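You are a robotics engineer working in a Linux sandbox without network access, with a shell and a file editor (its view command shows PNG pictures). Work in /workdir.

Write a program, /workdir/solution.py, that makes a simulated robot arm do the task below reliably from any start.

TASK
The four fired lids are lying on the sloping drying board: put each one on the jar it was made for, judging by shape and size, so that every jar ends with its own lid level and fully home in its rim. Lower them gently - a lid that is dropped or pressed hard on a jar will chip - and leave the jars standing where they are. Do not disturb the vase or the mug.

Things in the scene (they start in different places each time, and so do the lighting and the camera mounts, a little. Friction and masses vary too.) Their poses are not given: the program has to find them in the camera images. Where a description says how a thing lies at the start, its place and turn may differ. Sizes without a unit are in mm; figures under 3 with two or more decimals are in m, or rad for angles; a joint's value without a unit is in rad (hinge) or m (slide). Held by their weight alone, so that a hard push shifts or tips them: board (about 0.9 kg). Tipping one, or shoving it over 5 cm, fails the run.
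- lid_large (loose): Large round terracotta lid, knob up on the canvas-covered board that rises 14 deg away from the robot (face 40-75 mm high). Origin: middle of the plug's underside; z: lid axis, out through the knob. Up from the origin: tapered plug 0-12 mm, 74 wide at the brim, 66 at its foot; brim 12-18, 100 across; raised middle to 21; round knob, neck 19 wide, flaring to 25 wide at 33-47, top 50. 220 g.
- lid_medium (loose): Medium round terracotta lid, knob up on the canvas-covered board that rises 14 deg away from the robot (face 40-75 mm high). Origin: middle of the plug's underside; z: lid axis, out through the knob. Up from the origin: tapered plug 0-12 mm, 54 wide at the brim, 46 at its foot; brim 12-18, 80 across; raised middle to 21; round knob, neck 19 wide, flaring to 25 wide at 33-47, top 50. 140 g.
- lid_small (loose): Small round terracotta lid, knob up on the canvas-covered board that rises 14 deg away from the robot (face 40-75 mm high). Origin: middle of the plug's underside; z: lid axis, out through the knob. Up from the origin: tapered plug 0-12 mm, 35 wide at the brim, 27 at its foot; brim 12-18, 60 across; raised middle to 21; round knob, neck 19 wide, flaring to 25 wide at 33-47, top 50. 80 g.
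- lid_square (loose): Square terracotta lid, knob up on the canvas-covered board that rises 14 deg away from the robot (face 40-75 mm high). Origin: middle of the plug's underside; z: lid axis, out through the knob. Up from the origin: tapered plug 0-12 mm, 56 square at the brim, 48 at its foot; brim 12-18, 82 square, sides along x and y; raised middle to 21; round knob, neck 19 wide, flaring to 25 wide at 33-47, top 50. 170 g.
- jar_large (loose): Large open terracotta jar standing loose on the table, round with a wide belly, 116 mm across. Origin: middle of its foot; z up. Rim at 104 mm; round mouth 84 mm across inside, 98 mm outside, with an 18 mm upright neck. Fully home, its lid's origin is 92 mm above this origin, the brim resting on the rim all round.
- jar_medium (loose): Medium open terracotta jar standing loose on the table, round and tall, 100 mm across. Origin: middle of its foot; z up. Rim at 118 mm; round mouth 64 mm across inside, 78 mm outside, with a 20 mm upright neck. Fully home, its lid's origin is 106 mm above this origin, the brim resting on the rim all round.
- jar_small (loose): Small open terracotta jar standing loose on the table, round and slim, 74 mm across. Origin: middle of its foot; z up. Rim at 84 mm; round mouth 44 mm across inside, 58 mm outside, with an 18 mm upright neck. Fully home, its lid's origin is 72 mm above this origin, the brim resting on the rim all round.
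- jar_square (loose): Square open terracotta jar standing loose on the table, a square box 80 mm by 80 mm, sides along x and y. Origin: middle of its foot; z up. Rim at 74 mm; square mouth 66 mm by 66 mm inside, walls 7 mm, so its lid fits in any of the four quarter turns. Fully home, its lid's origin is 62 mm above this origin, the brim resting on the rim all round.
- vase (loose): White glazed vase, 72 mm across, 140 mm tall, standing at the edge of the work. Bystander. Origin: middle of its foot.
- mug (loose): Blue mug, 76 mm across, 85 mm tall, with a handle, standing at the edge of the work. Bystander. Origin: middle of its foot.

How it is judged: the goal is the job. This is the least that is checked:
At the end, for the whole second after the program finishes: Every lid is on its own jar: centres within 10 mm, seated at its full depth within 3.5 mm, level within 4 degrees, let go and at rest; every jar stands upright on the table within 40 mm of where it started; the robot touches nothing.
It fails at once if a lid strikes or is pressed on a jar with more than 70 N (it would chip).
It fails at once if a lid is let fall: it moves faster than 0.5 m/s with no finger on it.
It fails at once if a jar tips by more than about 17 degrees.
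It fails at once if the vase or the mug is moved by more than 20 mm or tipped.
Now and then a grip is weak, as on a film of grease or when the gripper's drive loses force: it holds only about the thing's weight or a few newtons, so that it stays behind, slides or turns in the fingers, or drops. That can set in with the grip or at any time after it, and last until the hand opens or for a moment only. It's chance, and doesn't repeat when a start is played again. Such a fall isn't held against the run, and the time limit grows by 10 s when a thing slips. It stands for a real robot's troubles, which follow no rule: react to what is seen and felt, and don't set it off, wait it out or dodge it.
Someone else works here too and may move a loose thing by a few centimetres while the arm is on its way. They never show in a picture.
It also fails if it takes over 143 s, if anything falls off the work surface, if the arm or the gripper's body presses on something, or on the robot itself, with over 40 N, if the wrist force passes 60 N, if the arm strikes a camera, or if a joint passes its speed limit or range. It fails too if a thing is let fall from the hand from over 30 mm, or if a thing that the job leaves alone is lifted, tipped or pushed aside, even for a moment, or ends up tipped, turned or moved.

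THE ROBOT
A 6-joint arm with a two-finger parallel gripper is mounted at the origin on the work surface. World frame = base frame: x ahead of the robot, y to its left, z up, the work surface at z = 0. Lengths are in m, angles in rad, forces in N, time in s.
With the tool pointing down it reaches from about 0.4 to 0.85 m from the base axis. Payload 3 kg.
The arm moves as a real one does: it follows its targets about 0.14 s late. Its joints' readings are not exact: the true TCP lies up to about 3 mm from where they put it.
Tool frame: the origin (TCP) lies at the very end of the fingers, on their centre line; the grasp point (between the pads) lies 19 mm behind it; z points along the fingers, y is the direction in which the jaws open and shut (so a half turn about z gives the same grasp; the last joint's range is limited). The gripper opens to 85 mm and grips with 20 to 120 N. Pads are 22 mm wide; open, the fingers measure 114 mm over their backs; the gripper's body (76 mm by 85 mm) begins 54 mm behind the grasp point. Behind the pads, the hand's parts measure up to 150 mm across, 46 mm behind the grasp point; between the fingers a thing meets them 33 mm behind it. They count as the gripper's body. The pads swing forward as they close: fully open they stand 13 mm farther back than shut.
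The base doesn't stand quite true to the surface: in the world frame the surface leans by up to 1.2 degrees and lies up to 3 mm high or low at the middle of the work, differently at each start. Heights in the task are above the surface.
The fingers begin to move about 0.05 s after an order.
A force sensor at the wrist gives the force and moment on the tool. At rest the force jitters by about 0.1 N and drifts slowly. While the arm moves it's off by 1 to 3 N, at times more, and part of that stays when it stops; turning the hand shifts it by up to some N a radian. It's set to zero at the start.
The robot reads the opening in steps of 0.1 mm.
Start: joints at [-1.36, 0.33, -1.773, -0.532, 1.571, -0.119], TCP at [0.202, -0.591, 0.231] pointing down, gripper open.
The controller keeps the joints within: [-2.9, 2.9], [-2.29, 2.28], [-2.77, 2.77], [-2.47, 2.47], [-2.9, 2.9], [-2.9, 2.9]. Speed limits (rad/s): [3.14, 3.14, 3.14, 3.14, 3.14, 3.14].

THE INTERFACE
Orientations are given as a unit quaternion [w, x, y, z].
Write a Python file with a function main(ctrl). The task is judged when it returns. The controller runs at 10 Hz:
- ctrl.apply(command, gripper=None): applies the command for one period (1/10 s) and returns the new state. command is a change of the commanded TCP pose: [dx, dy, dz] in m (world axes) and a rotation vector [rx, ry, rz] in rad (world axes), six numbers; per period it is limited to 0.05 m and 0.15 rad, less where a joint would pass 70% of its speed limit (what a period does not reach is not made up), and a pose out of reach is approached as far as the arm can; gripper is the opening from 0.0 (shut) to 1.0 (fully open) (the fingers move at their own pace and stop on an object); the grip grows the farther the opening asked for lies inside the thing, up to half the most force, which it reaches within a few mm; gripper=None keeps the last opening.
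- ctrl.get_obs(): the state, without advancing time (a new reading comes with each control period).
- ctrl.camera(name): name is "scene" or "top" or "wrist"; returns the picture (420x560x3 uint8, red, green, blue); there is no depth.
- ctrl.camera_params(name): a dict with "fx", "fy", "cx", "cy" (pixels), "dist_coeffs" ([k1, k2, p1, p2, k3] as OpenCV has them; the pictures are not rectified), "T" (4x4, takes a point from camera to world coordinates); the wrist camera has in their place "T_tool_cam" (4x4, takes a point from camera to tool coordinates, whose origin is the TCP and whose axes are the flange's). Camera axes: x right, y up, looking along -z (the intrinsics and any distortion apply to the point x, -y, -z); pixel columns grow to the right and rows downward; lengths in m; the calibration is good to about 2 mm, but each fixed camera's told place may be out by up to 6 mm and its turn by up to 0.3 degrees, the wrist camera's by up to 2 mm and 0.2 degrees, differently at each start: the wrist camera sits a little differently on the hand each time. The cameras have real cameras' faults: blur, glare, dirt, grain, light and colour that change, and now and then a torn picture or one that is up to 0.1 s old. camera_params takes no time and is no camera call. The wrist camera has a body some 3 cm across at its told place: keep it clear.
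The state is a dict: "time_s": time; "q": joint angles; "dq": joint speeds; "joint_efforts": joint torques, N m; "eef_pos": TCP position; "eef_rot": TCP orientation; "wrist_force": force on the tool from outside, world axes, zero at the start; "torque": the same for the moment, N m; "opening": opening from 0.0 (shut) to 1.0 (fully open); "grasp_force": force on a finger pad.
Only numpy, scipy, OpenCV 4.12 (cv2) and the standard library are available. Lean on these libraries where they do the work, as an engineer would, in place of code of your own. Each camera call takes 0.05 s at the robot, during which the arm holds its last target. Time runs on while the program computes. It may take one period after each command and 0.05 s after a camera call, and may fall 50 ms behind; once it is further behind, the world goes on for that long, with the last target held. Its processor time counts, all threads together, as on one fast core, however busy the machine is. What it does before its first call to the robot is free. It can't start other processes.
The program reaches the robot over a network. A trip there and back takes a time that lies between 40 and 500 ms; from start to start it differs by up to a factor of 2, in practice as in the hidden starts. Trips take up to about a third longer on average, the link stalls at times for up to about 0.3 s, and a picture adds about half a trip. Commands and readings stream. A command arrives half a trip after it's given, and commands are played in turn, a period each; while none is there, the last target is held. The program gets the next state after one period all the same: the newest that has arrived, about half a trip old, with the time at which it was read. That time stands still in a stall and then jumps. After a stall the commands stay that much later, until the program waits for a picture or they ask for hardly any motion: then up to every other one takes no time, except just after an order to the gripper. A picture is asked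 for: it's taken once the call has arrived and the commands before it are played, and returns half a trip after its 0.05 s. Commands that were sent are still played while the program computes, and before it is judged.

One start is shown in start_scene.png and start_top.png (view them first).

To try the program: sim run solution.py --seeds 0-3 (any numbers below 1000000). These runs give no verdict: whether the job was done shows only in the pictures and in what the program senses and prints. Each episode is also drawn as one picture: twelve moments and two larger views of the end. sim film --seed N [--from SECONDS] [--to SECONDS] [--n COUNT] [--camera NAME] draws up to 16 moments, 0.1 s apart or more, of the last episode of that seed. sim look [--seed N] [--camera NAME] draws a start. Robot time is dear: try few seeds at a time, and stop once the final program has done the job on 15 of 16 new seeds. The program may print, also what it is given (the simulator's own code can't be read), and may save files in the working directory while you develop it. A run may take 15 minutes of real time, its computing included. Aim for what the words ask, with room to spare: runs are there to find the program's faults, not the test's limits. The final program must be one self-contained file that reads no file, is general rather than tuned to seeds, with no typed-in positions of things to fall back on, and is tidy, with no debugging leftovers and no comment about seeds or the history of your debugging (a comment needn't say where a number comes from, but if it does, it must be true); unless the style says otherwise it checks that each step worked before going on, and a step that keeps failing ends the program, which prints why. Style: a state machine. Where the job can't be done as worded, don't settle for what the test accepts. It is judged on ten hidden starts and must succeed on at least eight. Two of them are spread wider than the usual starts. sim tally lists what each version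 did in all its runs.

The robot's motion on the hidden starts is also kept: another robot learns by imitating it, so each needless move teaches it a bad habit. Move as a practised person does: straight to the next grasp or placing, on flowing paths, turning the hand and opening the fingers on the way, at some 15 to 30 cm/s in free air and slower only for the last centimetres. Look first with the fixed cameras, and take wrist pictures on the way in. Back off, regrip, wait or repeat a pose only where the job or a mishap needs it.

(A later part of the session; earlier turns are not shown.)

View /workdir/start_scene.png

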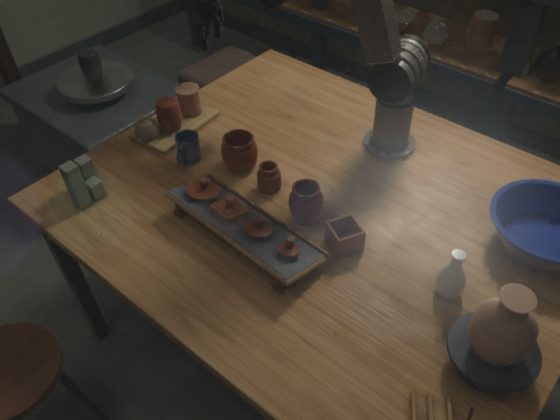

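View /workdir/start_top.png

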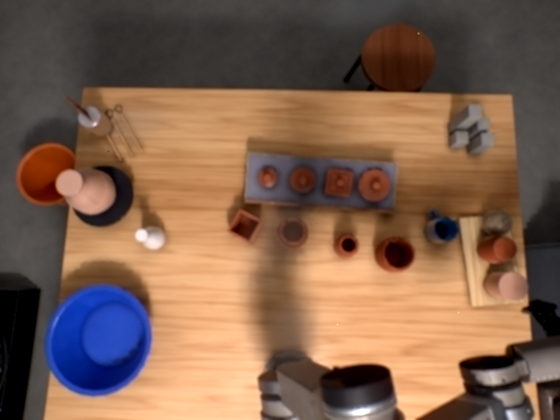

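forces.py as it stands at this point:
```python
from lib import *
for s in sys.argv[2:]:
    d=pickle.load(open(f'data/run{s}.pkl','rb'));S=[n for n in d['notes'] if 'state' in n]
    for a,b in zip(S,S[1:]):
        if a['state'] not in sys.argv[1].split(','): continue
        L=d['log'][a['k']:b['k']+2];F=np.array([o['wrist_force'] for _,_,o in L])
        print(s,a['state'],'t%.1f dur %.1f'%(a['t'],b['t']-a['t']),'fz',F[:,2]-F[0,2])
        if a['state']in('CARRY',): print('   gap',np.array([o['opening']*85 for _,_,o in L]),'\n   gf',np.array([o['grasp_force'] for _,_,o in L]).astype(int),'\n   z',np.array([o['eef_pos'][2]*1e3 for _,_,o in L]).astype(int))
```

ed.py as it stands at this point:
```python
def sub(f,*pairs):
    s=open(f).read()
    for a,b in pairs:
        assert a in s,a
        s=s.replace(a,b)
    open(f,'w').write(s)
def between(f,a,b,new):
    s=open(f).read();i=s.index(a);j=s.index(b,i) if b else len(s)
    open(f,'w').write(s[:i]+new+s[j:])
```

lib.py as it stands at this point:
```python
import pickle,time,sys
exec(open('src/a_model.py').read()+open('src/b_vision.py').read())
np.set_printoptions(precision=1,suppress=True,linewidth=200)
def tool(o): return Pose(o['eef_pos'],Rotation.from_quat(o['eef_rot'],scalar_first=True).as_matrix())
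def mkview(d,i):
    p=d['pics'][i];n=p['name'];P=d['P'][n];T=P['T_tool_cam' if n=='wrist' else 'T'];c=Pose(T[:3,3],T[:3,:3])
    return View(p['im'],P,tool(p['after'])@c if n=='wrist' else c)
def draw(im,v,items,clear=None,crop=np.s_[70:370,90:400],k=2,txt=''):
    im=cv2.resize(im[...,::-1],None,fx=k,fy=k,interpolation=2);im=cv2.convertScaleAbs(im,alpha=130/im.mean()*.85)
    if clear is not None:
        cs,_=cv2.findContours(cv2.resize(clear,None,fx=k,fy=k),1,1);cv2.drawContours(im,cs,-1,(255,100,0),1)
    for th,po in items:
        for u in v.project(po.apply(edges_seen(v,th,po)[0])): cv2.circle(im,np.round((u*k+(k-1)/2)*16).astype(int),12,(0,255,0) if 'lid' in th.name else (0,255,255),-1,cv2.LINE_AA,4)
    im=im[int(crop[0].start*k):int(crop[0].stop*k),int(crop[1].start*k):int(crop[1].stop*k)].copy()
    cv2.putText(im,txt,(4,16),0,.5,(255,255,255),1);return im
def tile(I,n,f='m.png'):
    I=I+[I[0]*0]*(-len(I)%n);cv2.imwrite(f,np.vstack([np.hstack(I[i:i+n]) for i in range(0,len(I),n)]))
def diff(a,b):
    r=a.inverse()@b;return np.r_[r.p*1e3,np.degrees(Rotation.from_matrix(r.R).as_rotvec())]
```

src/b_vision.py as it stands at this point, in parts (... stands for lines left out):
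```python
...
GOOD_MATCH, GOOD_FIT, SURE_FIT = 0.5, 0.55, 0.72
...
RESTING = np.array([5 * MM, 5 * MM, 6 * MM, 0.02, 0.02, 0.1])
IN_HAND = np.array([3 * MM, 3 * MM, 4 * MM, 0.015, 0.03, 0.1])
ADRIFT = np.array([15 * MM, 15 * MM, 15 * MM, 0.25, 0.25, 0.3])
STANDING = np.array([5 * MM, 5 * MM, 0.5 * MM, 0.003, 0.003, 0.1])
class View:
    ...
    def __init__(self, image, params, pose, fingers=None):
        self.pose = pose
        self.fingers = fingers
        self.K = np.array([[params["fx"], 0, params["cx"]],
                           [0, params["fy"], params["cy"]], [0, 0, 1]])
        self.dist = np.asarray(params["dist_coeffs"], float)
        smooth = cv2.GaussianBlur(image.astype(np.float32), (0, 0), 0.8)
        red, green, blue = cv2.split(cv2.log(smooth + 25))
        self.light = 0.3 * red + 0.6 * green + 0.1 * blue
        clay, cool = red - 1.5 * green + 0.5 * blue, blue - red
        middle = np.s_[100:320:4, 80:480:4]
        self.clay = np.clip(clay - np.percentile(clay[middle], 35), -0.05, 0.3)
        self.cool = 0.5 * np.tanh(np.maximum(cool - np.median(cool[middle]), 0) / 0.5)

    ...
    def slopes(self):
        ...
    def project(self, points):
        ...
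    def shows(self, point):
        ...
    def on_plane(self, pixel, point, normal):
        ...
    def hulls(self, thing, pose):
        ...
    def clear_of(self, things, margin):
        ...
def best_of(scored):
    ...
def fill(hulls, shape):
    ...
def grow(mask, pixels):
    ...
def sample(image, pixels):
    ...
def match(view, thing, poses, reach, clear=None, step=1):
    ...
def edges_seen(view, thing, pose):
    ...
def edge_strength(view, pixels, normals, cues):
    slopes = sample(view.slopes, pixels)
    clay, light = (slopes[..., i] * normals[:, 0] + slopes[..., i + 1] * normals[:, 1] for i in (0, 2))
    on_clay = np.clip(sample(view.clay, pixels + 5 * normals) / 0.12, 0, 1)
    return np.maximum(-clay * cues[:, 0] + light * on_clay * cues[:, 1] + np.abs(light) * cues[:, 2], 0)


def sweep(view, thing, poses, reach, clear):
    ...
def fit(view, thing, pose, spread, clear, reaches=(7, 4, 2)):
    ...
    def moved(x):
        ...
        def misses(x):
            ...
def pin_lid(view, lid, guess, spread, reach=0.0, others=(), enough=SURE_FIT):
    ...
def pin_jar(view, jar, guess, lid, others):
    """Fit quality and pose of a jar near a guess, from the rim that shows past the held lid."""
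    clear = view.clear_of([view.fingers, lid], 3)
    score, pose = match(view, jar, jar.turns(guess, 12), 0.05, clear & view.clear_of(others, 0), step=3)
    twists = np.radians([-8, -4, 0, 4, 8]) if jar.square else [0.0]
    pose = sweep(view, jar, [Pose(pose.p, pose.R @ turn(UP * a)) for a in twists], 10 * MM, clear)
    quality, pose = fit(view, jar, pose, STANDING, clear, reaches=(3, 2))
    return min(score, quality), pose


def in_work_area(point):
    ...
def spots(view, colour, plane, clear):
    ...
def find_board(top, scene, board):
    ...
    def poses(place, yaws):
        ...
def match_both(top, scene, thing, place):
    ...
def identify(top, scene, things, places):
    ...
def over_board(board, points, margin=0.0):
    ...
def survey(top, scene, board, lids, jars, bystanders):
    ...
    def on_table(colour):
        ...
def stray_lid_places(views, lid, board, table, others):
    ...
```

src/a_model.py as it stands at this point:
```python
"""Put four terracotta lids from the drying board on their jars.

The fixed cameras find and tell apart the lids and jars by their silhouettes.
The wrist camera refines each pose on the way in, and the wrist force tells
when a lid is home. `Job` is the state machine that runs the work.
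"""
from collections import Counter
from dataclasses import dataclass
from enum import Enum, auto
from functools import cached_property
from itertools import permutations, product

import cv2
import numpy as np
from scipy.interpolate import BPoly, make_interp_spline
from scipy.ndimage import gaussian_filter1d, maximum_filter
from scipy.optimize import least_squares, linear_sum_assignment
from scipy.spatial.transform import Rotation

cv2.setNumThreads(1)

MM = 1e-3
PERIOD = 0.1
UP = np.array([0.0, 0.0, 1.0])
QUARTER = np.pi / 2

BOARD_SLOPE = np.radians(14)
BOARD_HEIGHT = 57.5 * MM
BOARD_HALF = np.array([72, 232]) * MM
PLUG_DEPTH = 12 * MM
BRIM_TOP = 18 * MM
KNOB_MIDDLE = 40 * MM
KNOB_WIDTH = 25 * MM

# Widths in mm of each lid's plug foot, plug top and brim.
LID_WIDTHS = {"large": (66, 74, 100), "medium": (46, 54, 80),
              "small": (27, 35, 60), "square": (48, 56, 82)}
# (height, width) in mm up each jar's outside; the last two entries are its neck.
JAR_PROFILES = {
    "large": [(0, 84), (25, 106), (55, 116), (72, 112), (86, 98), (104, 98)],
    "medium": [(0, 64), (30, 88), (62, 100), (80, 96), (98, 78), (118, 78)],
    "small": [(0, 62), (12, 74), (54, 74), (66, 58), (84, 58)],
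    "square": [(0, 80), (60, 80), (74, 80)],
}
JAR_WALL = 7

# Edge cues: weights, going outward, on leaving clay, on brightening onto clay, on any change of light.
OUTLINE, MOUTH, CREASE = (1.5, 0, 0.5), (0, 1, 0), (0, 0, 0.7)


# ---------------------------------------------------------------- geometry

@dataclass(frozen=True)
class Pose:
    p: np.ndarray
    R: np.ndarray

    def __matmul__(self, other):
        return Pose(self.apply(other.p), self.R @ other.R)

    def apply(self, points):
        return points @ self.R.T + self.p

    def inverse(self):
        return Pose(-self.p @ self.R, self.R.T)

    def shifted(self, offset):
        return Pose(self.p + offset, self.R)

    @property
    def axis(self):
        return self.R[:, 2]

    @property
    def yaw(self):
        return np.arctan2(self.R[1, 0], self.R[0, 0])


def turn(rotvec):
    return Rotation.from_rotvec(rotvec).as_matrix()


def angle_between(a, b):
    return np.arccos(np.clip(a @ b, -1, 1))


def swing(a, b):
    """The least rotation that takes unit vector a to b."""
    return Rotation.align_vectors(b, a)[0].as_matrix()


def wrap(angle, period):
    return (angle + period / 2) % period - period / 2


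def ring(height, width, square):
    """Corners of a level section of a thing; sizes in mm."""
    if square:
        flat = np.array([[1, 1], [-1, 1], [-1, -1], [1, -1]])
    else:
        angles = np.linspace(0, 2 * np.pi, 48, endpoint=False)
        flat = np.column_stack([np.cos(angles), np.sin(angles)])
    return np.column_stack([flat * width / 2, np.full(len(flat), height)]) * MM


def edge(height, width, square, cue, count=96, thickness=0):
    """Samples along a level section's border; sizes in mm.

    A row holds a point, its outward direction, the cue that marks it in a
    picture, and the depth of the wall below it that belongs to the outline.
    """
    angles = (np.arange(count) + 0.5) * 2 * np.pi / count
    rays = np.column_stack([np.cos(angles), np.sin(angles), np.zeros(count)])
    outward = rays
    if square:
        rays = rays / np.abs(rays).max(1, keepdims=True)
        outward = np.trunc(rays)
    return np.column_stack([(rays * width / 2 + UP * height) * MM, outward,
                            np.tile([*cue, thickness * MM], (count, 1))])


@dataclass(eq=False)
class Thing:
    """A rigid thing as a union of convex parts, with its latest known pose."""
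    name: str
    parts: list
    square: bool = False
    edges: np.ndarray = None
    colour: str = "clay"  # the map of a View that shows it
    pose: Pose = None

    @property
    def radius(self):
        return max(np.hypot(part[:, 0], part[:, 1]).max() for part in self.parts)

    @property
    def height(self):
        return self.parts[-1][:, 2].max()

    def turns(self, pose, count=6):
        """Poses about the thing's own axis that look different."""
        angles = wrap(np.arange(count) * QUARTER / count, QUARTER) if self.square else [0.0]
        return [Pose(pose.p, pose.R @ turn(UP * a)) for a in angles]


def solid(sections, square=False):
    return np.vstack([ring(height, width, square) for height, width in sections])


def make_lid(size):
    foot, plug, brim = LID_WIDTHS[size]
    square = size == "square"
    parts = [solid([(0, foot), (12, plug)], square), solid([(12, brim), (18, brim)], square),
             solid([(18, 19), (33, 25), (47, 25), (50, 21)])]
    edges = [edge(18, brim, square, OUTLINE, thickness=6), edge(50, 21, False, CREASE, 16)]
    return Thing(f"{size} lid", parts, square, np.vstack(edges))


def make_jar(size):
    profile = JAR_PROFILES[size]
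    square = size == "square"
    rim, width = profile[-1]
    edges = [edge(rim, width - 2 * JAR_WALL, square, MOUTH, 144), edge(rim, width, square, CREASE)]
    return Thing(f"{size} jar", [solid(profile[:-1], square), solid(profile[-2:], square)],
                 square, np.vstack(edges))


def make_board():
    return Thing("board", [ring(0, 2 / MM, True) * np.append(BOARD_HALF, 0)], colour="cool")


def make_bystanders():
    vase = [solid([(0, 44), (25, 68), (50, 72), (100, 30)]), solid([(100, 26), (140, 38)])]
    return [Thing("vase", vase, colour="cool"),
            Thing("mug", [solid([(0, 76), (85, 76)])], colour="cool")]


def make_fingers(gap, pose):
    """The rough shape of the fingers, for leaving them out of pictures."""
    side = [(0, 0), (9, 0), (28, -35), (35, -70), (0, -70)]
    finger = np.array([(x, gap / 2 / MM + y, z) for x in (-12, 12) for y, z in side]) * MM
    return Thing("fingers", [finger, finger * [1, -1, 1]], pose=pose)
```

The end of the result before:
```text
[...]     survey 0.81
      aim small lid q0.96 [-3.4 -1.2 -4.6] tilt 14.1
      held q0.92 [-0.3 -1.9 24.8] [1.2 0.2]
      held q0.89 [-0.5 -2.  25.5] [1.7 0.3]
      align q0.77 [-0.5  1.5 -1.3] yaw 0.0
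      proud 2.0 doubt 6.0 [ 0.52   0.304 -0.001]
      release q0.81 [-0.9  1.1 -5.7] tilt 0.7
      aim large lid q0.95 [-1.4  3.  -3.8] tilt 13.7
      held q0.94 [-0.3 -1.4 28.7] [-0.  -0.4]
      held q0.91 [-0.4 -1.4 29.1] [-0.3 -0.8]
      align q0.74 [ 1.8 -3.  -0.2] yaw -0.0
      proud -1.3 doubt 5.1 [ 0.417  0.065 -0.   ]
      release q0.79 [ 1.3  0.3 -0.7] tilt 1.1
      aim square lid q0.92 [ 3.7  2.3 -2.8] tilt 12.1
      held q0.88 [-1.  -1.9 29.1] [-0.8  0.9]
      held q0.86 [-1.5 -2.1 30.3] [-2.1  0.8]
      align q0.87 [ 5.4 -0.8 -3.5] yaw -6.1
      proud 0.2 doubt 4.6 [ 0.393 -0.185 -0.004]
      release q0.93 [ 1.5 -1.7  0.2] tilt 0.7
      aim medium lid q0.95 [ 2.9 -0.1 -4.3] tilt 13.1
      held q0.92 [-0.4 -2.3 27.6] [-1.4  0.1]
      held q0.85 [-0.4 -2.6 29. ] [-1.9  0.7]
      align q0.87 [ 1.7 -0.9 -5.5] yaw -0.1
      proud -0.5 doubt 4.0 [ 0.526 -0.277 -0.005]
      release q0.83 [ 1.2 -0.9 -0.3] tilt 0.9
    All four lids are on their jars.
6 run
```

```bash
cd /workdir; cat > t8.py <<'E'
from lib import *
I=[]
for s in range(2,11):
    d=pickle.load(open(f'data/run{s}.pkl','rb'));c=0
    for n in d['notes']:
        if 'fits' in n and n['fits'][0][0]=='square jar' and c<(4 if s==6 else 1):
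            c+=1;name,P,R,q=n['fits'][0];v=mkview(d,n['pic']);v.pose=Pose(*n['cam']);im=d['pics'][n['pic']]['im']
            I.append(np.vstack([draw(im,v,it,crop=np.s_[100:205,160:350],k=2.5,txt=str(s)) for it in ([],[(make_jar('square'),Pose(P,R))])]))
tile(I,4)
d=pickle.load(open('data/run8.pkl','rb'))
cv2.imwrite('m2.png',np.vstack([np.hstack([d['pics'][i]['im'][...,::-1],cv2.cvtColor((mkview(d,i).clay*700+40).astype(np.uint8),8),cv2.cvtColor((mkview(d,i).cool*500).astype(np.uint8),8)]) for i in(0,1)]))
E
python3 t8.py; python3 forces.py GRIP,CARRY 7 | head -16;  python3 forces.py GRIP,LOWER 10
```

View /workdir/m.png

View /workdir/m2.png

```text
7 GRIP t3.4 dur 1.2 fz [ 0.   0.1  0.1  0.1  0.2 -0.3 -0.6 -0.7 -0.1 -0.4 13.1  2.1  2.1]
7 CARRY t4.7 dur 1.7 fz [ 0.   0.  -4.3 -5.5 -5.4 -4.  -5.6 -4.4 -4.5 -5.2 -4.3 -3.  -4.7 -5.1 -4.  -2.9 -5.1 -4.2 -4.2]
   gap [22.5 22.5 22.5 22.5 22.5 22.5 22.5 22.5 22.5 22.5 22.5 22.5 22.5 22.5 22.5 22.5 22.5 22.5 22.5] 
   gf [58 58 58 58 58 58 58 58 58 58 58 58 58 58 58 58 58 58 58] 
   z [ 80  80  85  94 108 121 134 146 157 167 177 185 191 196 197 194 186 184 179]
7 GRIP t12.3 dur 1.3 fz [ 0.  -0.3  0.4  0.3  0.2 -0.3 -0.1 -0.6 -0.4 -0.5 12.2 -0.9 -1.2]
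7 CARRY t13.6 dur 0.8 fz [ 0.  -0.3 -0.7 -0.6  0.9  0.8  0.7 -0.1  0.2  0.5]
   gap [22.8 23.7 23.7 23.7 10.8 10.  10.  10.  10.  22. ] 
   gf [47 18 17  4  0  0  0  0  0  0] 
   z [ 84  84  89 100 115 133 148 157 162 164]
7 GRIP t16.2 dur 1.3 fz [ 0.   0.7  0.5  0.6 -0.6 -0.4 -0.6 -0.4  0.3 -0.1 14.4  2.5  2.4]
7 CARRY t17.5 dur 1.6 fz [ 0.  -0.1 -5.2 -4.8 -3.7 -4.6 -3.3 -3.7 -3.7 -3.1 -4.8 -3.3 -2.1 -1.6 -3.9 -5.  -4.5 -4. ]
   gap [22.4 22.4 22.4 22.4 22.4 22.4 22.4 22.4 22.4 22.4 22.4 22.4 22.4 22.4 22.4 22.4 22.4 22.4] 
   gf [58 58 58 58 58 58 58 58 58 58 58 58 58 58 58 58 58 58] 
   z [ 82  82  87  97 111 125 141 156 168 178 187 191 190 180 170 161 153 146]
7 GRIP t23.6 dur 1.2 fz [ 0.  -0.1 -0.3 -0.3 -0.1  0.   0.1 -0.2 -0.3 -0.2 13.   2.9  2.9]
10 GRIP t5.1 dur 1.4 fz [ 0.   0.2 -0.3  0.5  0.1 -0.3 -0.4 -0.7  0.1 -0.3  0.2  1.9  2.1  2.1]
10 LOWER t8.0 dur 1.9 fz [ 0.   0.7  0.8  0.1 -0.  -0.1 -0.8 -0.7 -0.1  0.   0.1 -0.3 -0.6 -0.5 -0.6 -0.5 -0.2  2.   5.6  6.3  0.6]
10 GRIP t11.9 dur 1.4 fz [ 0.   0.3  0.5  0.4  0.6  0.2 -0.2  0.2  0.1  0.2  0.2  2.1  9.   9. ]
10 LOWER t15.7 dur 2.4 fz [ 0.  -0.2  0.3  0.4 -0.2 -0.5 -0.4 -0.3 -0.1 -0.1  0.   0.1 -0.3 -0.2 -0.1 -0.2 -0.2 -0.4 -0.6 -0.3 -0.3  1.1 14.4 24.8 23.6  2. ]
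10 GRIP t20.0 dur 1.4 fz [ 0.   0.6 -0.2  0.6 -0.2 -0.6 -0.7 -0.5 -0.   0.   2.   3.1 14.4 14.2]
10 LOWER t24.2 dur 2.2 fz [ 0.   0.2  0.5  0.5 -0.  -0.4 -0.4 -0.7 -0.5 -0.4 -0.2  0.1 -0.2 -0.3 -0.1 -0.1 -0.2 -0.4  0.5  3.5 29.8 35.   5.4]
10 GRIP t28.8 dur 1.4 fz [ 0.  -0.1 -0.   0.2 -0.4 -0.2 -0.  -0.5 -0.6 -0.2 -0.2  2.  13.4 13.5]
10 LOWER t31.9 dur 2.2 fz [ 0.   0.6  0.6  0.6  1.5  0.3 -0.1  0.3  0.4  0.7  0.4  0.5  0.3  0.6  0.5  0.4  0.7  0.4  0.4  1.5  5.  12.3 14.2  0.4]
```

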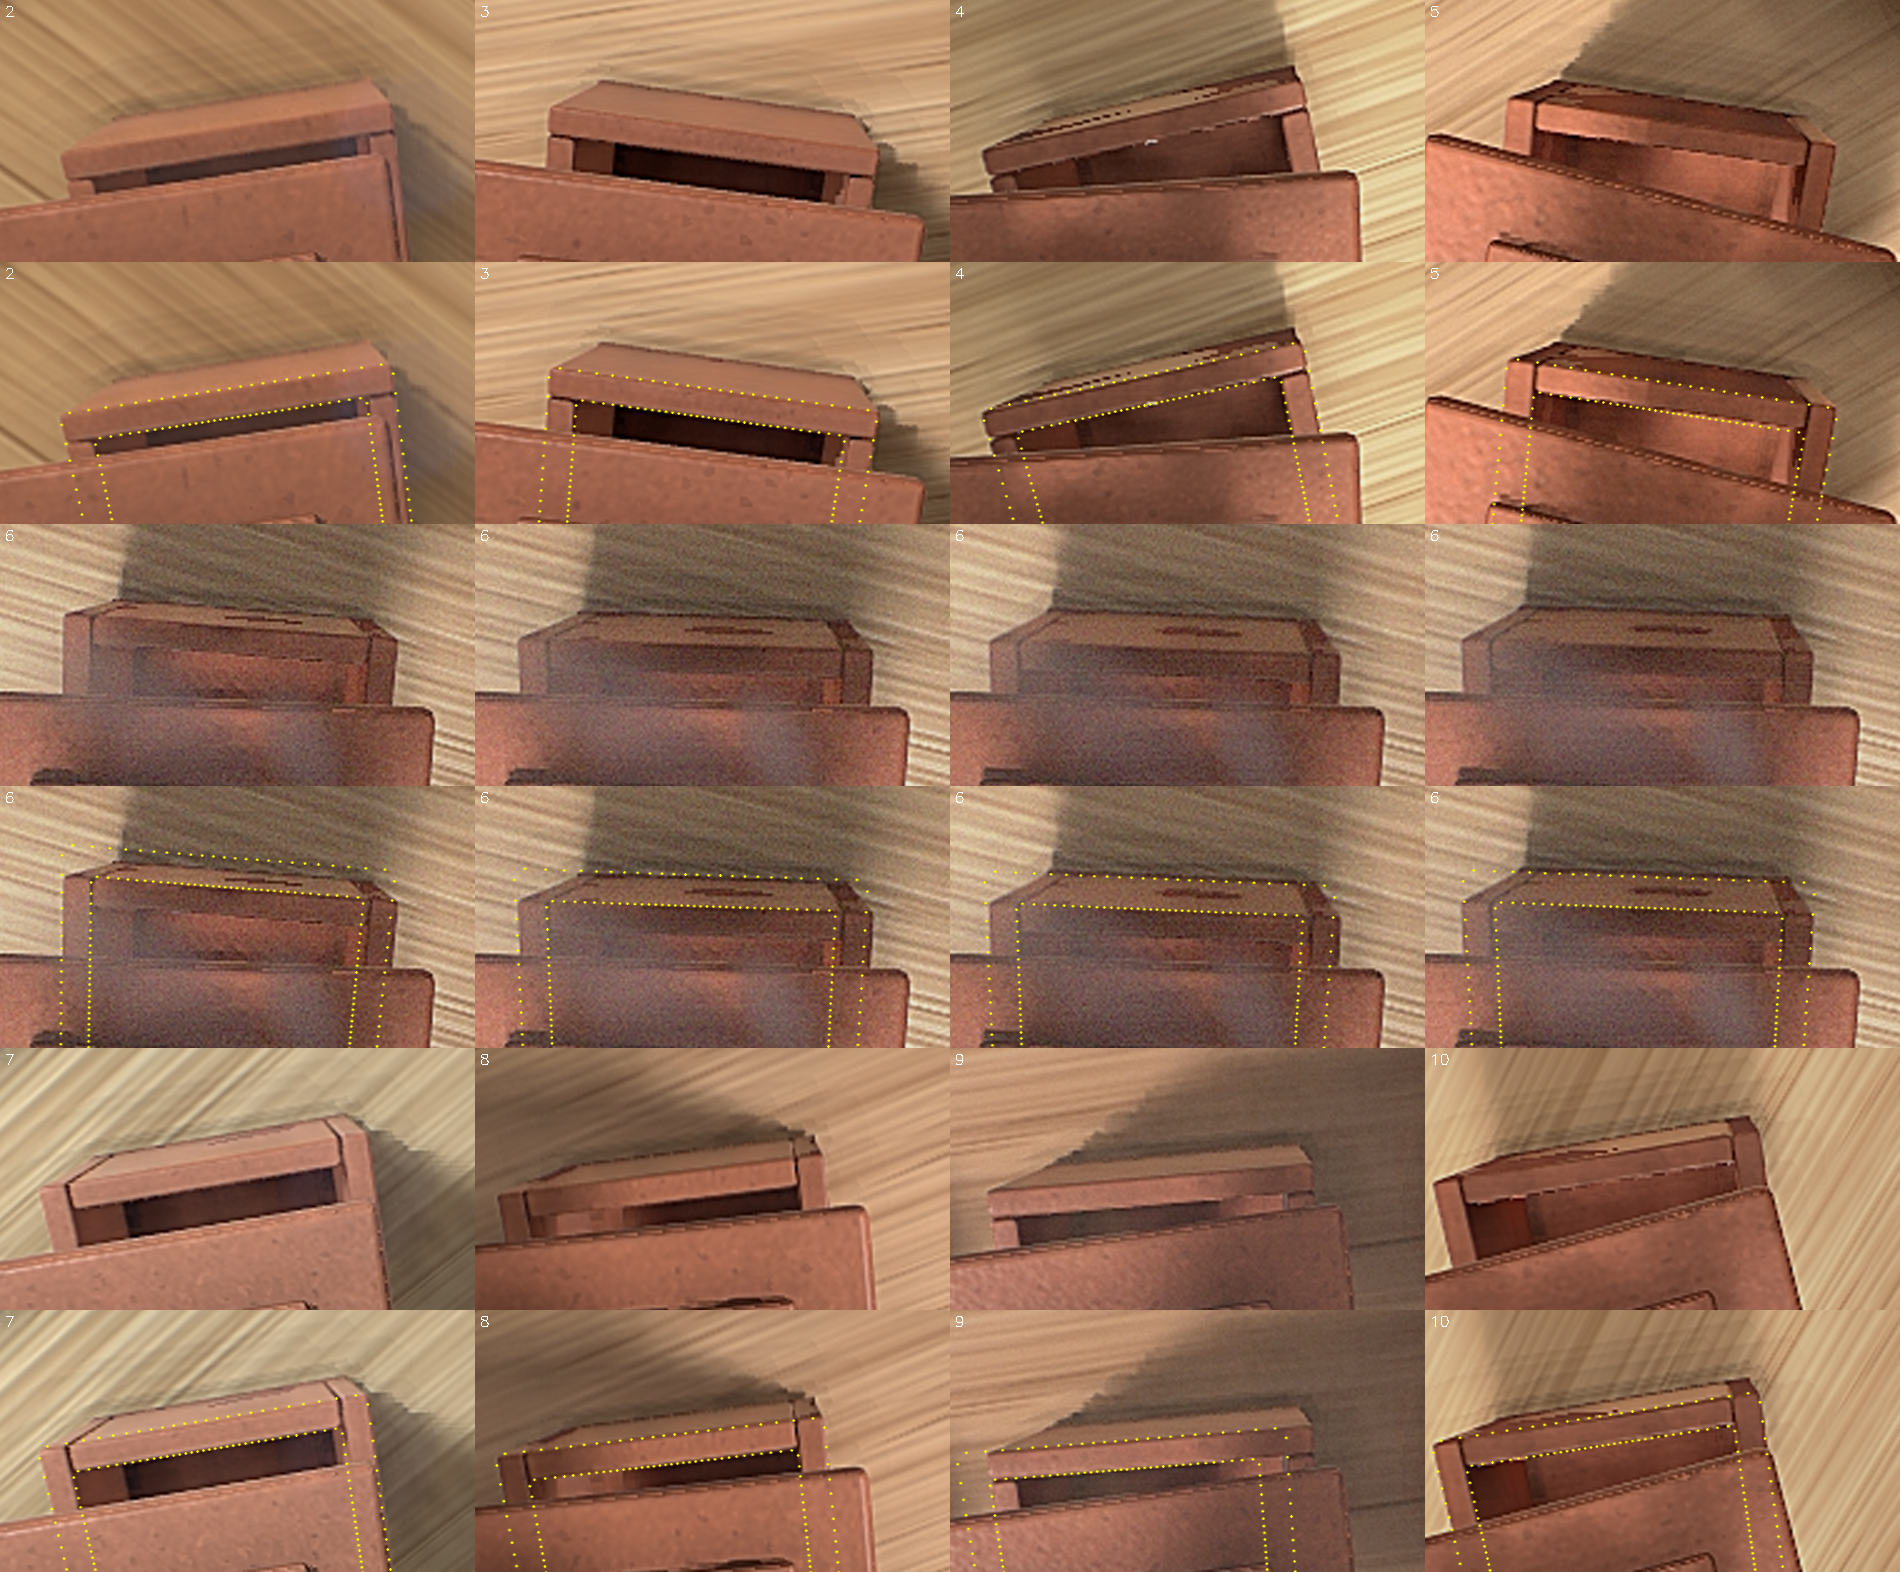

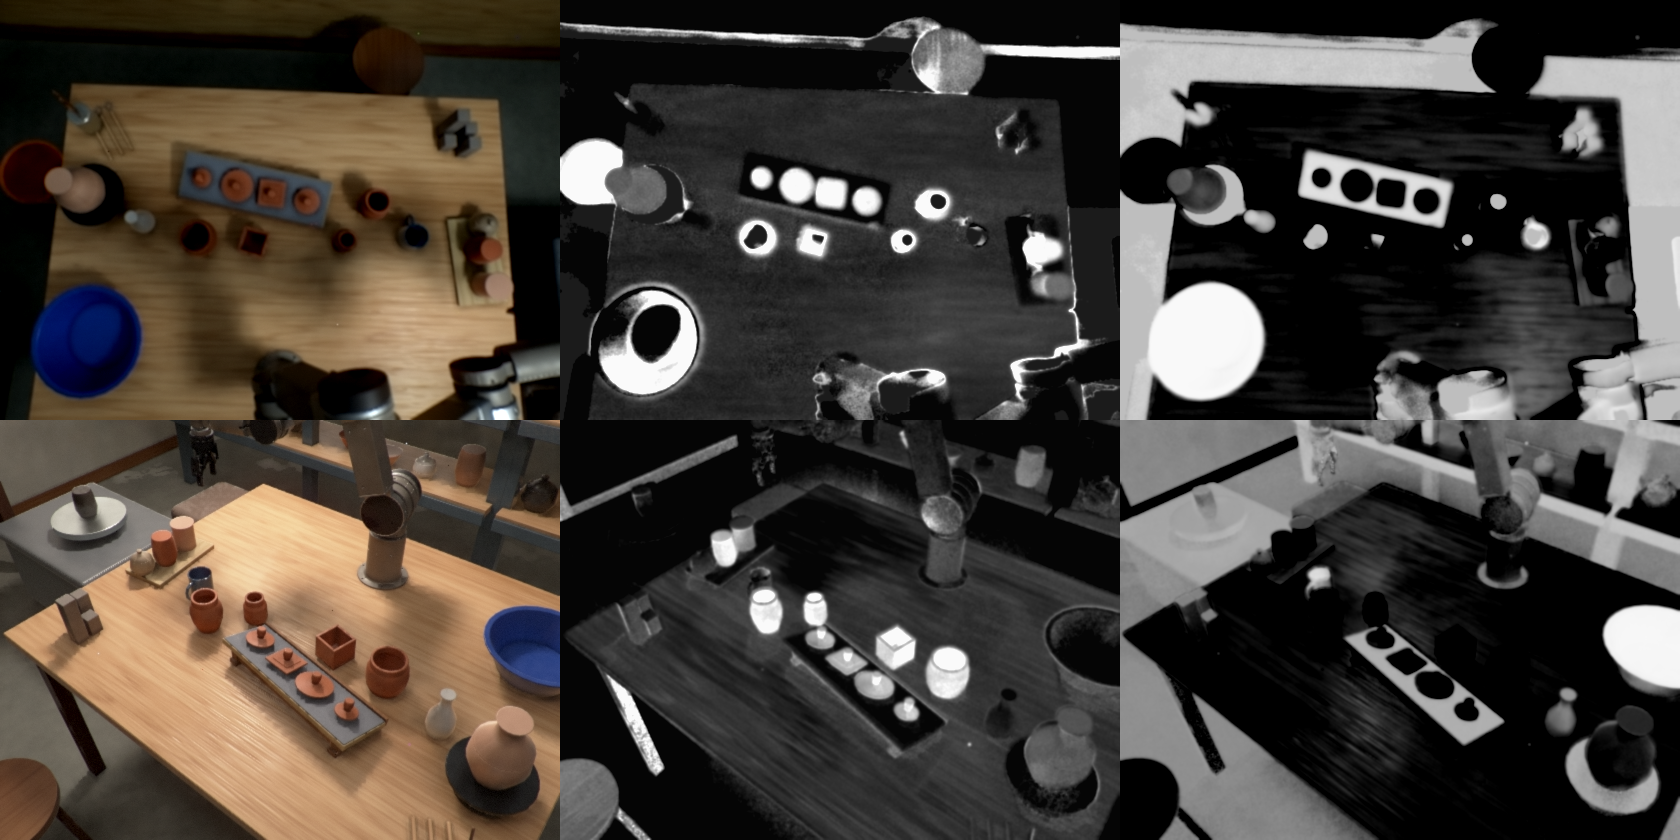

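```bash
cd /workdir; mkdir -p old; cp data/run*.pkl old/; python3 - <<'E'
from ed import *
between('src/b_vision.py','def sweep','def fit(','''def sweep_rim(view, jar, poses, reach, clear):
    """Of the poses, each slid up to `reach`, the one whose rim lies best between edges and on clay."""
    line = np.arange(-reach, reach + 1e-6, MM)
    shifts = np.array([(x, y, 0) for x in line for y in line])
    found = []
    for pose in poses:
        points, normals, cues = edges_seen(view, jar, pose)
        ends = view.project(pose.apply(points + shifts[::len(line) // 2 * 5, None]))
        points, normals, cues = (a[sample(clear, ends).any(0)] for a in (points, normals, cues))
        pixels = view.project(pose.apply(points + shifts[:, None]))
        strength = edge_strength(view, pixels, normals, cues)
        onto_rim = np.where(np.all(cues == MOUTH, axis=1, keepdims=True), 5, -5) * normals
        on_clay = np.clip(sample(view.clay, pixels + onto_rim) / 0.15, 0, 1)
        seen = sample(clear, pixels)
        votes = on_clay * (strength / (strength + 0.05) + 0.5) - 0.5
        scores = (seen * votes).sum(1) / (seen.sum(1) + 30)
        found.append((scores.max(), pose.shifted(pose.R @ shifts[scores.argmax()])))
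        SW.append((scores, pose.apply(shifts)))  #X
    return best_of(found)[1]


''')
sub('src/b_vision.py',("pose = sweep(view","pose = sweep_rim(view"),
("    on_clay = np.clip(sample(view.clay, pixels + 5 * normals) / 0.12, 0, 1)\n",""),("light * on_clay * cues","light * cues"),
("        self.cool =","""        mouths = binary_fill_holes(self.clay > 0.1) & (self.light < np.log(50))
        self.clay[mouths] = 0.3  # too dark inside to show a colour
        self.cool ="""))
sub('src/a_model.py',("import gaussian_filter1d","import binary_fill_holes, gaussian_filter1d"),("edge(rim, width, square, CREASE)","edge(rim, width, square, OUTLINE, 144)"))
E
cat > t9.py <<'E'
from lib import *
import lib
I=[];rng=np.random.default_rng(1)
for s in sys.argv[1:]:
    d=pickle.load(open(f'old/run{s}.pkl','rb'));c=0
    for n in d['notes']:
        if 'fits' not in n: continue
        name,P,R,q=n['fits'][0]
        if 'lid' in name: l=make_lid(name.split()[0]);l.pose=Pose(P,R);continue
        pic=d['pics'][n['pic']];v=mkview(d,n['pic']);v.pose=Pose(*n['cam']);v.fingers=make_fingers(.0225,tool(pic['after']));j=make_jar(name.split()[0]);lib.SW=[];t=time.process_time()
        q,p=pin_jar(v,j,Pose(P,R),l,[]);t=time.process_time()-t
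        sc=np.concatenate([a for a,_ in lib.SW]);X=np.vstack([b for _,b in lib.SW]);far=np.linalg.norm(X-X[sc.argmax()],axis=1)>.005
        print(s,name,'q%.2f'%q,diff(Pose(P,R),p)[[0,1,5]],'best %.2f second %.2f t %.2f'%(sc.max(),sc[far].max(),t))
        if j.square and c<(4 if s=='6' else 1): c+=1;I.append(draw(pic['im'],v,[(j,p)],crop=np.s_[100:205,160:350],k=2.5,txt=s))
tile(I,4)
E
OMP_NUM_THREADS=1 python3 t9.py 2 3 4 5 6 7 8 9 10
python3 - <<'E'
from lib import *
d=pickle.load(open('old/run6.pkl','rb'));S=[n for n in d['notes'] if 'state' in n]
for a,b in zip(S,S[1:]):
    if a['state']!='LOWER': continue
    L=[o for _,_,o in d['log'][a['k']:b['k']]]
    for o in L[-3:]:
        T=tool(o);F=(o['wrist_force']-L[2]['wrist_force']);M=(o['torque']-L[2]['torque']);M2=M-np.cross(T.axis*.185,F)
        print(F,M*1e3,'r',np.cross(UP,M2)[:2]/F[2]*1e3,'toolx',T.R[:2,0])
    print()
E
```

View /workdir/m.png

```text
2 large jar q0.87 [-0.4  0.1 -0. ] best 0.42 second 0.32 t 0.02
2 medium jar q0.89 [-0.2 -0.1  0. ] best 0.45 second 0.31 t 0.02
2 small jar q0.84 [-0.2 -0.  -0.1] best 0.47 second 0.21 t 0.02
2 square jar q0.88 [-0.  -0.1 -0. ] best 0.49 second 0.40 t 0.07
3 medium jar q0.84 [-0.2  0.1 -0.5] best 0.47 second 0.31 t 0.02
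3 large jar q0.86 [-1.1  0.1 -0.1] best 0.35 second 0.29 t 0.02
3 small jar q0.85 [-0.1 -0.2  0. ] best 0.51 second 0.27 t 0.02
3 square jar q0.82 [ 0.  -0.1  0. ] best 0.54 second 0.45 t 0.06
4 medium jar q0.86 [ 0.7 -0.1 -0.5] best 0.54 second 0.25 t 0.02
4 square jar q0.87 [-0.1  0.1 -0.1] best 0.52 second 0.42 t 0.07
4 square jar q0.83 [-0.3 -0.1  0.3] best 0.50 second 0.40 t 0.06
4 square jar q0.84 [-0.2 -0.1  0.2] best 0.50 second 0.39 t 0.07
4 square jar q0.83 [-0.2 -0.1  0.2] best 0.49 second 0.41 t 0.06
4 large jar q0.86 [-0.4 -0.2 -0. ] best 0.46 second 0.28 t 0.02
4 small jar q0.85 [-0.2 -0.3  4.2] best 0.48 second 0.25 t 0.02
5 small jar q0.88 [ 0.  0. -0.] best 0.50 second 0.31 t 0.02
5 large jar q0.76 [-0.1  0.  -0.1] best 0.37 second 0.33 t 0.02
5 square jar q0.73 [ 0.1 -0.2  0.5] best 0.34 second 0.28 t 0.06
5 medium jar q0.88 [-0.1 -0.2  0. ] best 0.50 second 0.28 t 0.02
6 square jar q0.60 [-7.  -0.3 -0.1] best 0.30 second 0.22 t 0.06
6 square jar q0.77 [-0.1 -1.5 -0.1] best 0.26 second 0.23 t 0.07
6 square jar q0.76 [ 0.6 -0.6 -0.2] best 0.29 second 0.22 t 0.06
6 square jar q0.46 [ 0.3 -0.  -0.2] best 0.24 second 0.21 t 0.06
6 square jar q0.57 [-7.  -0.2 -0.1] best 0.24 second 0.23 t 0.06
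6 square jar q0.75 [-6.8  7.8 -0.4] best 0.26 second 0.25 t 0.06
7 large jar q0.80 [-1.2 -0.6  0. ] best 0.39 second 0.33 t 0.01
7 square jar q0.86 [-0.1 -0.3  0. ] best 0.52 second 0.39 t 0.07
7 medium jar q0.90 [-0.2 -0.2  6.7] best 0.42 second 0.33 t 0.02
7 small jar q0.85 [-0.3  0.2  0.1] best 0.41 second 0.33 t 0.01
8 square jar q0.80 [ 0.2 -0.5  0.7] best 0.47 second 0.39 t 0.06
8 large jar q0.82 [-0.3 -0.  -0. ] best 0.43 second 0.38 t 0.02
8 small jar q0.81 [ 0.   0.1 -0. ] best 0.49 second 0.29 t 0.01
8 medium jar q0.84 [-0.  -0.3  6.4] best 0.44 second 0.32 t 0.02
9 medium jar q0.85 [-0.1  0.2 -0.1] best 0.46 second 0.18 t 0.02
9 square jar q0.75 [ 0.  -6.8 -0. ] best 0.47 second 0.39 t 0.06
9 small jar q0.80 [-0.1  0.3 -0.1] best 0.47 second 0.21 t 0.01
9 large jar q0.79 [-0.3  0.6  0. ] best 0.37 second 0.17 t 0.02
10 small jar q0.88 [-0.2  0.3  0.2] best 0.50 second 0.29 t 0.02
10 large jar q0.68 [-0.8  0.  -0. ] best 0.31 second 0.30 t 0.02
10 square jar q0.82 [ 0.2  0.1 -0.3] best 0.42 second 0.30 t 0.07
10 medium jar q0.87 [0.1 0.4 0.3] best 0.52 second 0.28 t 0.02
[-0.1  0.7 -0.8] [ 6.1 -1.9  8.1] r [-20.7 161.5] toolx [1.  0.3]
[-3.1  0.   9.9] [-128.2  438.4  -13.2] r [ 15.4 -13.4] toolx [1.  0.3]
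[-2.9 -0.8 15. ] [-205.8  252.2  -12.8] r [20.4 -4.5] toolx [1.  0.3]

[ 0.1  0.5 -0.8] [ 10.7 -11.  -16.8] r [17.8 98.9] toolx [1.  0.3]
[-3.5 -0.1  7.4] [-138.1  555.9   -3.4] r [ 14.2 -16.8] toolx [1.  0.3]
[-3.  -0.8 11.7] [-306.   395.7  -27.6] r [ 16.2 -14.9] toolx [1.  0.3]

[ 0.2 -0.1 -1.3] [13.5 -5.2 -8.9] r [ 27.9 -31. ] toolx [1.  0.3]
[-3.3 -1.   6.6] [-108.1  611.3   15.2] r [ 4.2 11.8] toolx [1.  0.3]
[-2.8 -1.3 16.5] [-244.6  274.7  -16.4] r [18.6 -0.5] toolx [1.  0.3]

[0.3 0.4 0.1] [10.  -1.1 11.5] r [-1114.7  -994.8] toolx [1.  0.3]
[-0.7  0.1  2.6] [-11.1 219.7   2.4] r [-28.   -8.5] toolx [1.  0.3]
[-2.6 -0.5 17. ] [-184.9  335.3  -11.5] r [13.3 -4.8] toolx [1.  0.3]

[-0.   0.7 -0.3] [11.8 24.3 28.1] r [ 82.7 420.6] toolx [1.  0.3]
[-3.1 -1.  17.3] [-218.2  321.4   28.9] r [19.3 -1.3] toolx [1.  0.3]
[-2.6 -1.4 20.6] [-264.7   90.7    9.9] r [22.6  0.3] toolx [1.  0.3]
```

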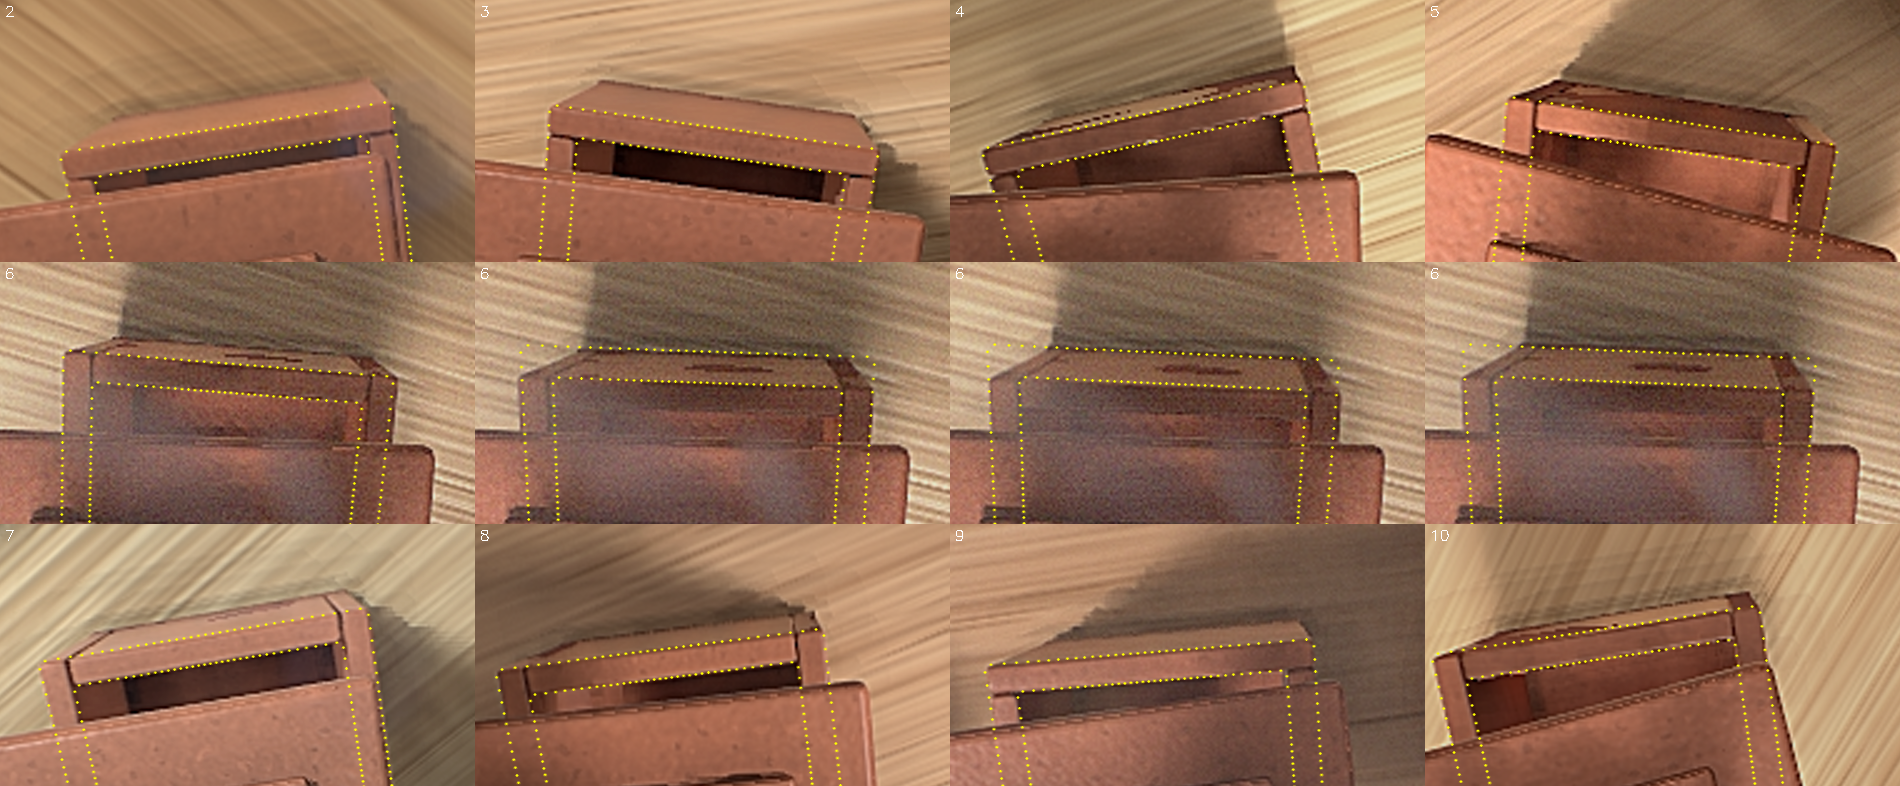

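```bash
cd /workdir; cat > t10.py <<'E'
from lib import *
import lib
A=[];PAIR=[]
for s in range(2,11):
    d=pickle.load(open(f'old/run{s}.pkl','rb'));seen=set()
    for n in d['notes']:
        if 'fits' not in n: st=n['state'];continue
        name,P,R,q=n['fits'][0];pic=d['pics'][n['pic']];v=mkview(d,n['pic']);v.pose=Pose(*n['cam']);v.fingers=make_fingers(pic['after']['opening']*.085,tool(pic['after']));po=Pose(P,R)
        if 'lid' in name:
            l=make_lid(name.split()[0]);l.pose=po
            if (name,st) not in seen and s!=6: PAIR.append((s,name.split()[0],st,v,po))
        elif (name,st) not in seen or s==6:
            if s==6: po=t6=(po@Pose(np.array([-.007,0,0]),np.eye(3))) if (name,st) not in seen else t6
            if s==9 and 'square' in name: po=po@Pose(np.array([0,-.0068,0]),np.eye(3))
            A.append((s,name.split()[0],v,po,l))
        seen.add((name,st))
for cue in [(1.5,0,.5),(1.5,-.25,.35),(2.5,-.2,.3),(3.5,-.2,.3),(3.5,0,.2)]:
    M={}
    for s,z,v,po,l in A:
        j=make_jar(z);j.edges[144:,6:9]=cue;lib.SW=[];q,p=pin_jar(v,j,po,l,[])
        sc=np.concatenate([a for a,_ in lib.SW]);X=np.vstack([b for _,b in lib.SW]);far=np.linalg.norm(X-po.p,axis=1)>.005
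        M.setdefault('s6' if s==6 else z,[]).append((int(100*(sc[~far].max()-sc[far].max())),q))
    print(cue,{k:(sorted(a for a,_ in v)[:6],round(float(min(q for _,q in v)),2)) for k,v in M.items()})
for zt,th,dw in [(18,6,0),(18,6,-.6),(17,4,0),(16.5,4.5,-.4),(16,0,0),(18,3,0),(15,3,0)]:
    E={};prev=None;Q=[]
    for s,z,st,v,po in PAIR:
        l=make_lid(z);l.edges[:96]=edge(zt,LID_WIDTHS[z][2]+dw,l.square,OUTLINE,thickness=th)
        if st=='RELEASE': po=v.fingers.pose@prevh
        q,p=fit(v,l,po,RESTING,v.clear_of([v.fingers],3));h=v.fingers.pose.inverse()@p;Q.append(q)
        if st=='GRIP':E.setdefault(z[:2]+'G',[]).append(diff(prev,p)[2])
        if st in('ALIGN','RELEASE'):E.setdefault(z[:2]+st[0],[]).append(diff(prevh,h)[2])
        prev,prevh=p,h
    print(zt,th,dw,'q%.3f %.2f'%(np.mean(Q),min(Q)),' '.join('%s %.1f/%.1f'%(k,np.mean(E[k]),np.std(E[k])) for k in sorted(E)))
E
OMP_NUM_THREADS=1 python3 t10.py
```

```text
(1.5, 0, 0.5) {'large': ([0, 4, 5, 5, 7, 10], 0.68), 'medium': ([8, 12, 14, 16, 21, 24], 0.84), 'small': ([8, 19, 19, 20, 22, 23], 0.8), 'square': ([6, 7, 8, 8, 9, 9], 0.73), 's6': ([-8, -3, -3, 1, 1, 8], 0.57)}
(1.5, -0.25, 0.35) {'large': ([5, 6, 11, 13, 15, 19], 0.7), 'medium': ([15, 17, 22, 26, 27, 27], 0.83), 'small': ([17, 21, 22, 24, 24, 26], 0.8), 'square': ([6, 7, 7, 8, 11, 11], 0.72), 's6': ([-12, -7, -5, -5, -3, 5], 0.58)}
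(2.5, -0.2, 0.3) {'large': ([2, 5, 9, 9, 13, 17], 0.72), 'medium': ([9, 15, 22, 25, 25, 28], 0.83), 'small': ([16, 18, 20, 23, 25, 26], 0.8), 'square': ([4, 8, 8, 9, 11, 11], 0.72), 's6': ([-10, -5, -4, -1, 0, 7], 0.57)}
(3.5, -0.2, 0.3) {'large': ([1, 5, 7, 7, 13, 16], 0.71), 'medium': ([7, 14, 22, 24, 24, 29], 0.77), 'small': ([15, 17, 18, 24, 25, 25], 0.79), 'square': ([4, 8, 8, 9, 10, 11], 0.73), 's6': ([-10, -5, -4, 0, 0, 7], 0.57)}
(3.5, 0, 0.2) {'large': ([0, 2, 4, 6, 10, 14], 0.59), 'medium': ([4, 12, 20, 21, 22, 27], 0.64), 'small': ([9, 15, 16, 22, 23, 24], 0.69), 'square': ([4, 8, 8, 9, 10, 10], 0.68), 's6': ([-9, -4, -4, 1, 4, 8], 0.57)}
18 6 0 q0.896 0.66 laA 2.2/0.6 laG -1.0/0.2 laR -2.4/0.8 meA 1.3/0.8 meG -0.5/0.7 meR -1.2/1.5 smA 1.4/1.1 smG 2.6/0.9 smR -5.5/1.6 sqA 2.2/1.0 sqG -1.4/0.7 sqR -2.5/0.8
18 6 -0.6 q0.894 0.65 laA 2.2/0.6 laG -1.4/0.2 laR -2.5/0.8 meA 1.3/0.7 meG -1.0/0.6 meR -1.3/1.6 smA 1.2/1.1 smG 1.8/0.9 smR -5.6/1.5 sqA 2.2/0.9 sqG -1.9/0.7 sqR -2.4/0.8
17 4 0 q0.894 0.62 laA 2.2/0.6 laG -1.1/0.3 laR -2.4/0.8 meA 1.3/0.7 meG -0.9/0.7 meR -1.8/1.0 smA 1.2/1.2 smG 1.9/0.7 smR -5.0/1.4 sqA 2.2/1.0 sqG -1.5/0.6 sqR -2.4/0.8
16.5 4.5 -0.4 q0.887 0.60 laA 2.0/0.9 laG -1.4/0.3 laR -2.3/0.8 meA 0.9/1.1 meG -1.1/0.7 meR -1.8/0.8 smA 1.2/1.2 smG 1.4/0.8 smR -5.3/1.5 sqA 2.2/1.0 sqG -1.6/0.6 sqR -2.6/0.9
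16 0 0 q0.893 0.66 laA 2.1/0.8 laG -1.3/0.2 laR -2.1/0.8 meA 0.8/1.3 meG -1.2/0.9 meR -1.0/1.1 smA 1.2/1.5 smG 0.6/1.0 smR -3.7/2.0 sqA 2.2/1.0 sqG -1.3/0.7 sqR -2.4/0.9
18 3 0 q0.898 0.65 laA 2.2/0.6 laG -1.1/0.3 laR -2.2/0.8 meA 1.1/0.7 meG -0.8/0.7 meR -1.6/1.0 smA 1.5/1.3 smG 1.9/0.8 smR -4.1/2.2 sqA 2.3/1.1 sqG -1.4/0.8 sqR -2.4/0.9
15 3 0 q0.880 0.66 laA 1.9/0.9 laG -1.2/0.3 laR -2.4/0.9 meA 0.3/2.1 meG -1.0/0.8 meR -1.5/1.3 smA 0.8/0.9 smG 1.1/1.1 smR -4.3/1.3 sqA 2.2/1.2 sqG -1.3/0.6 sqR -2.6/0.9
```

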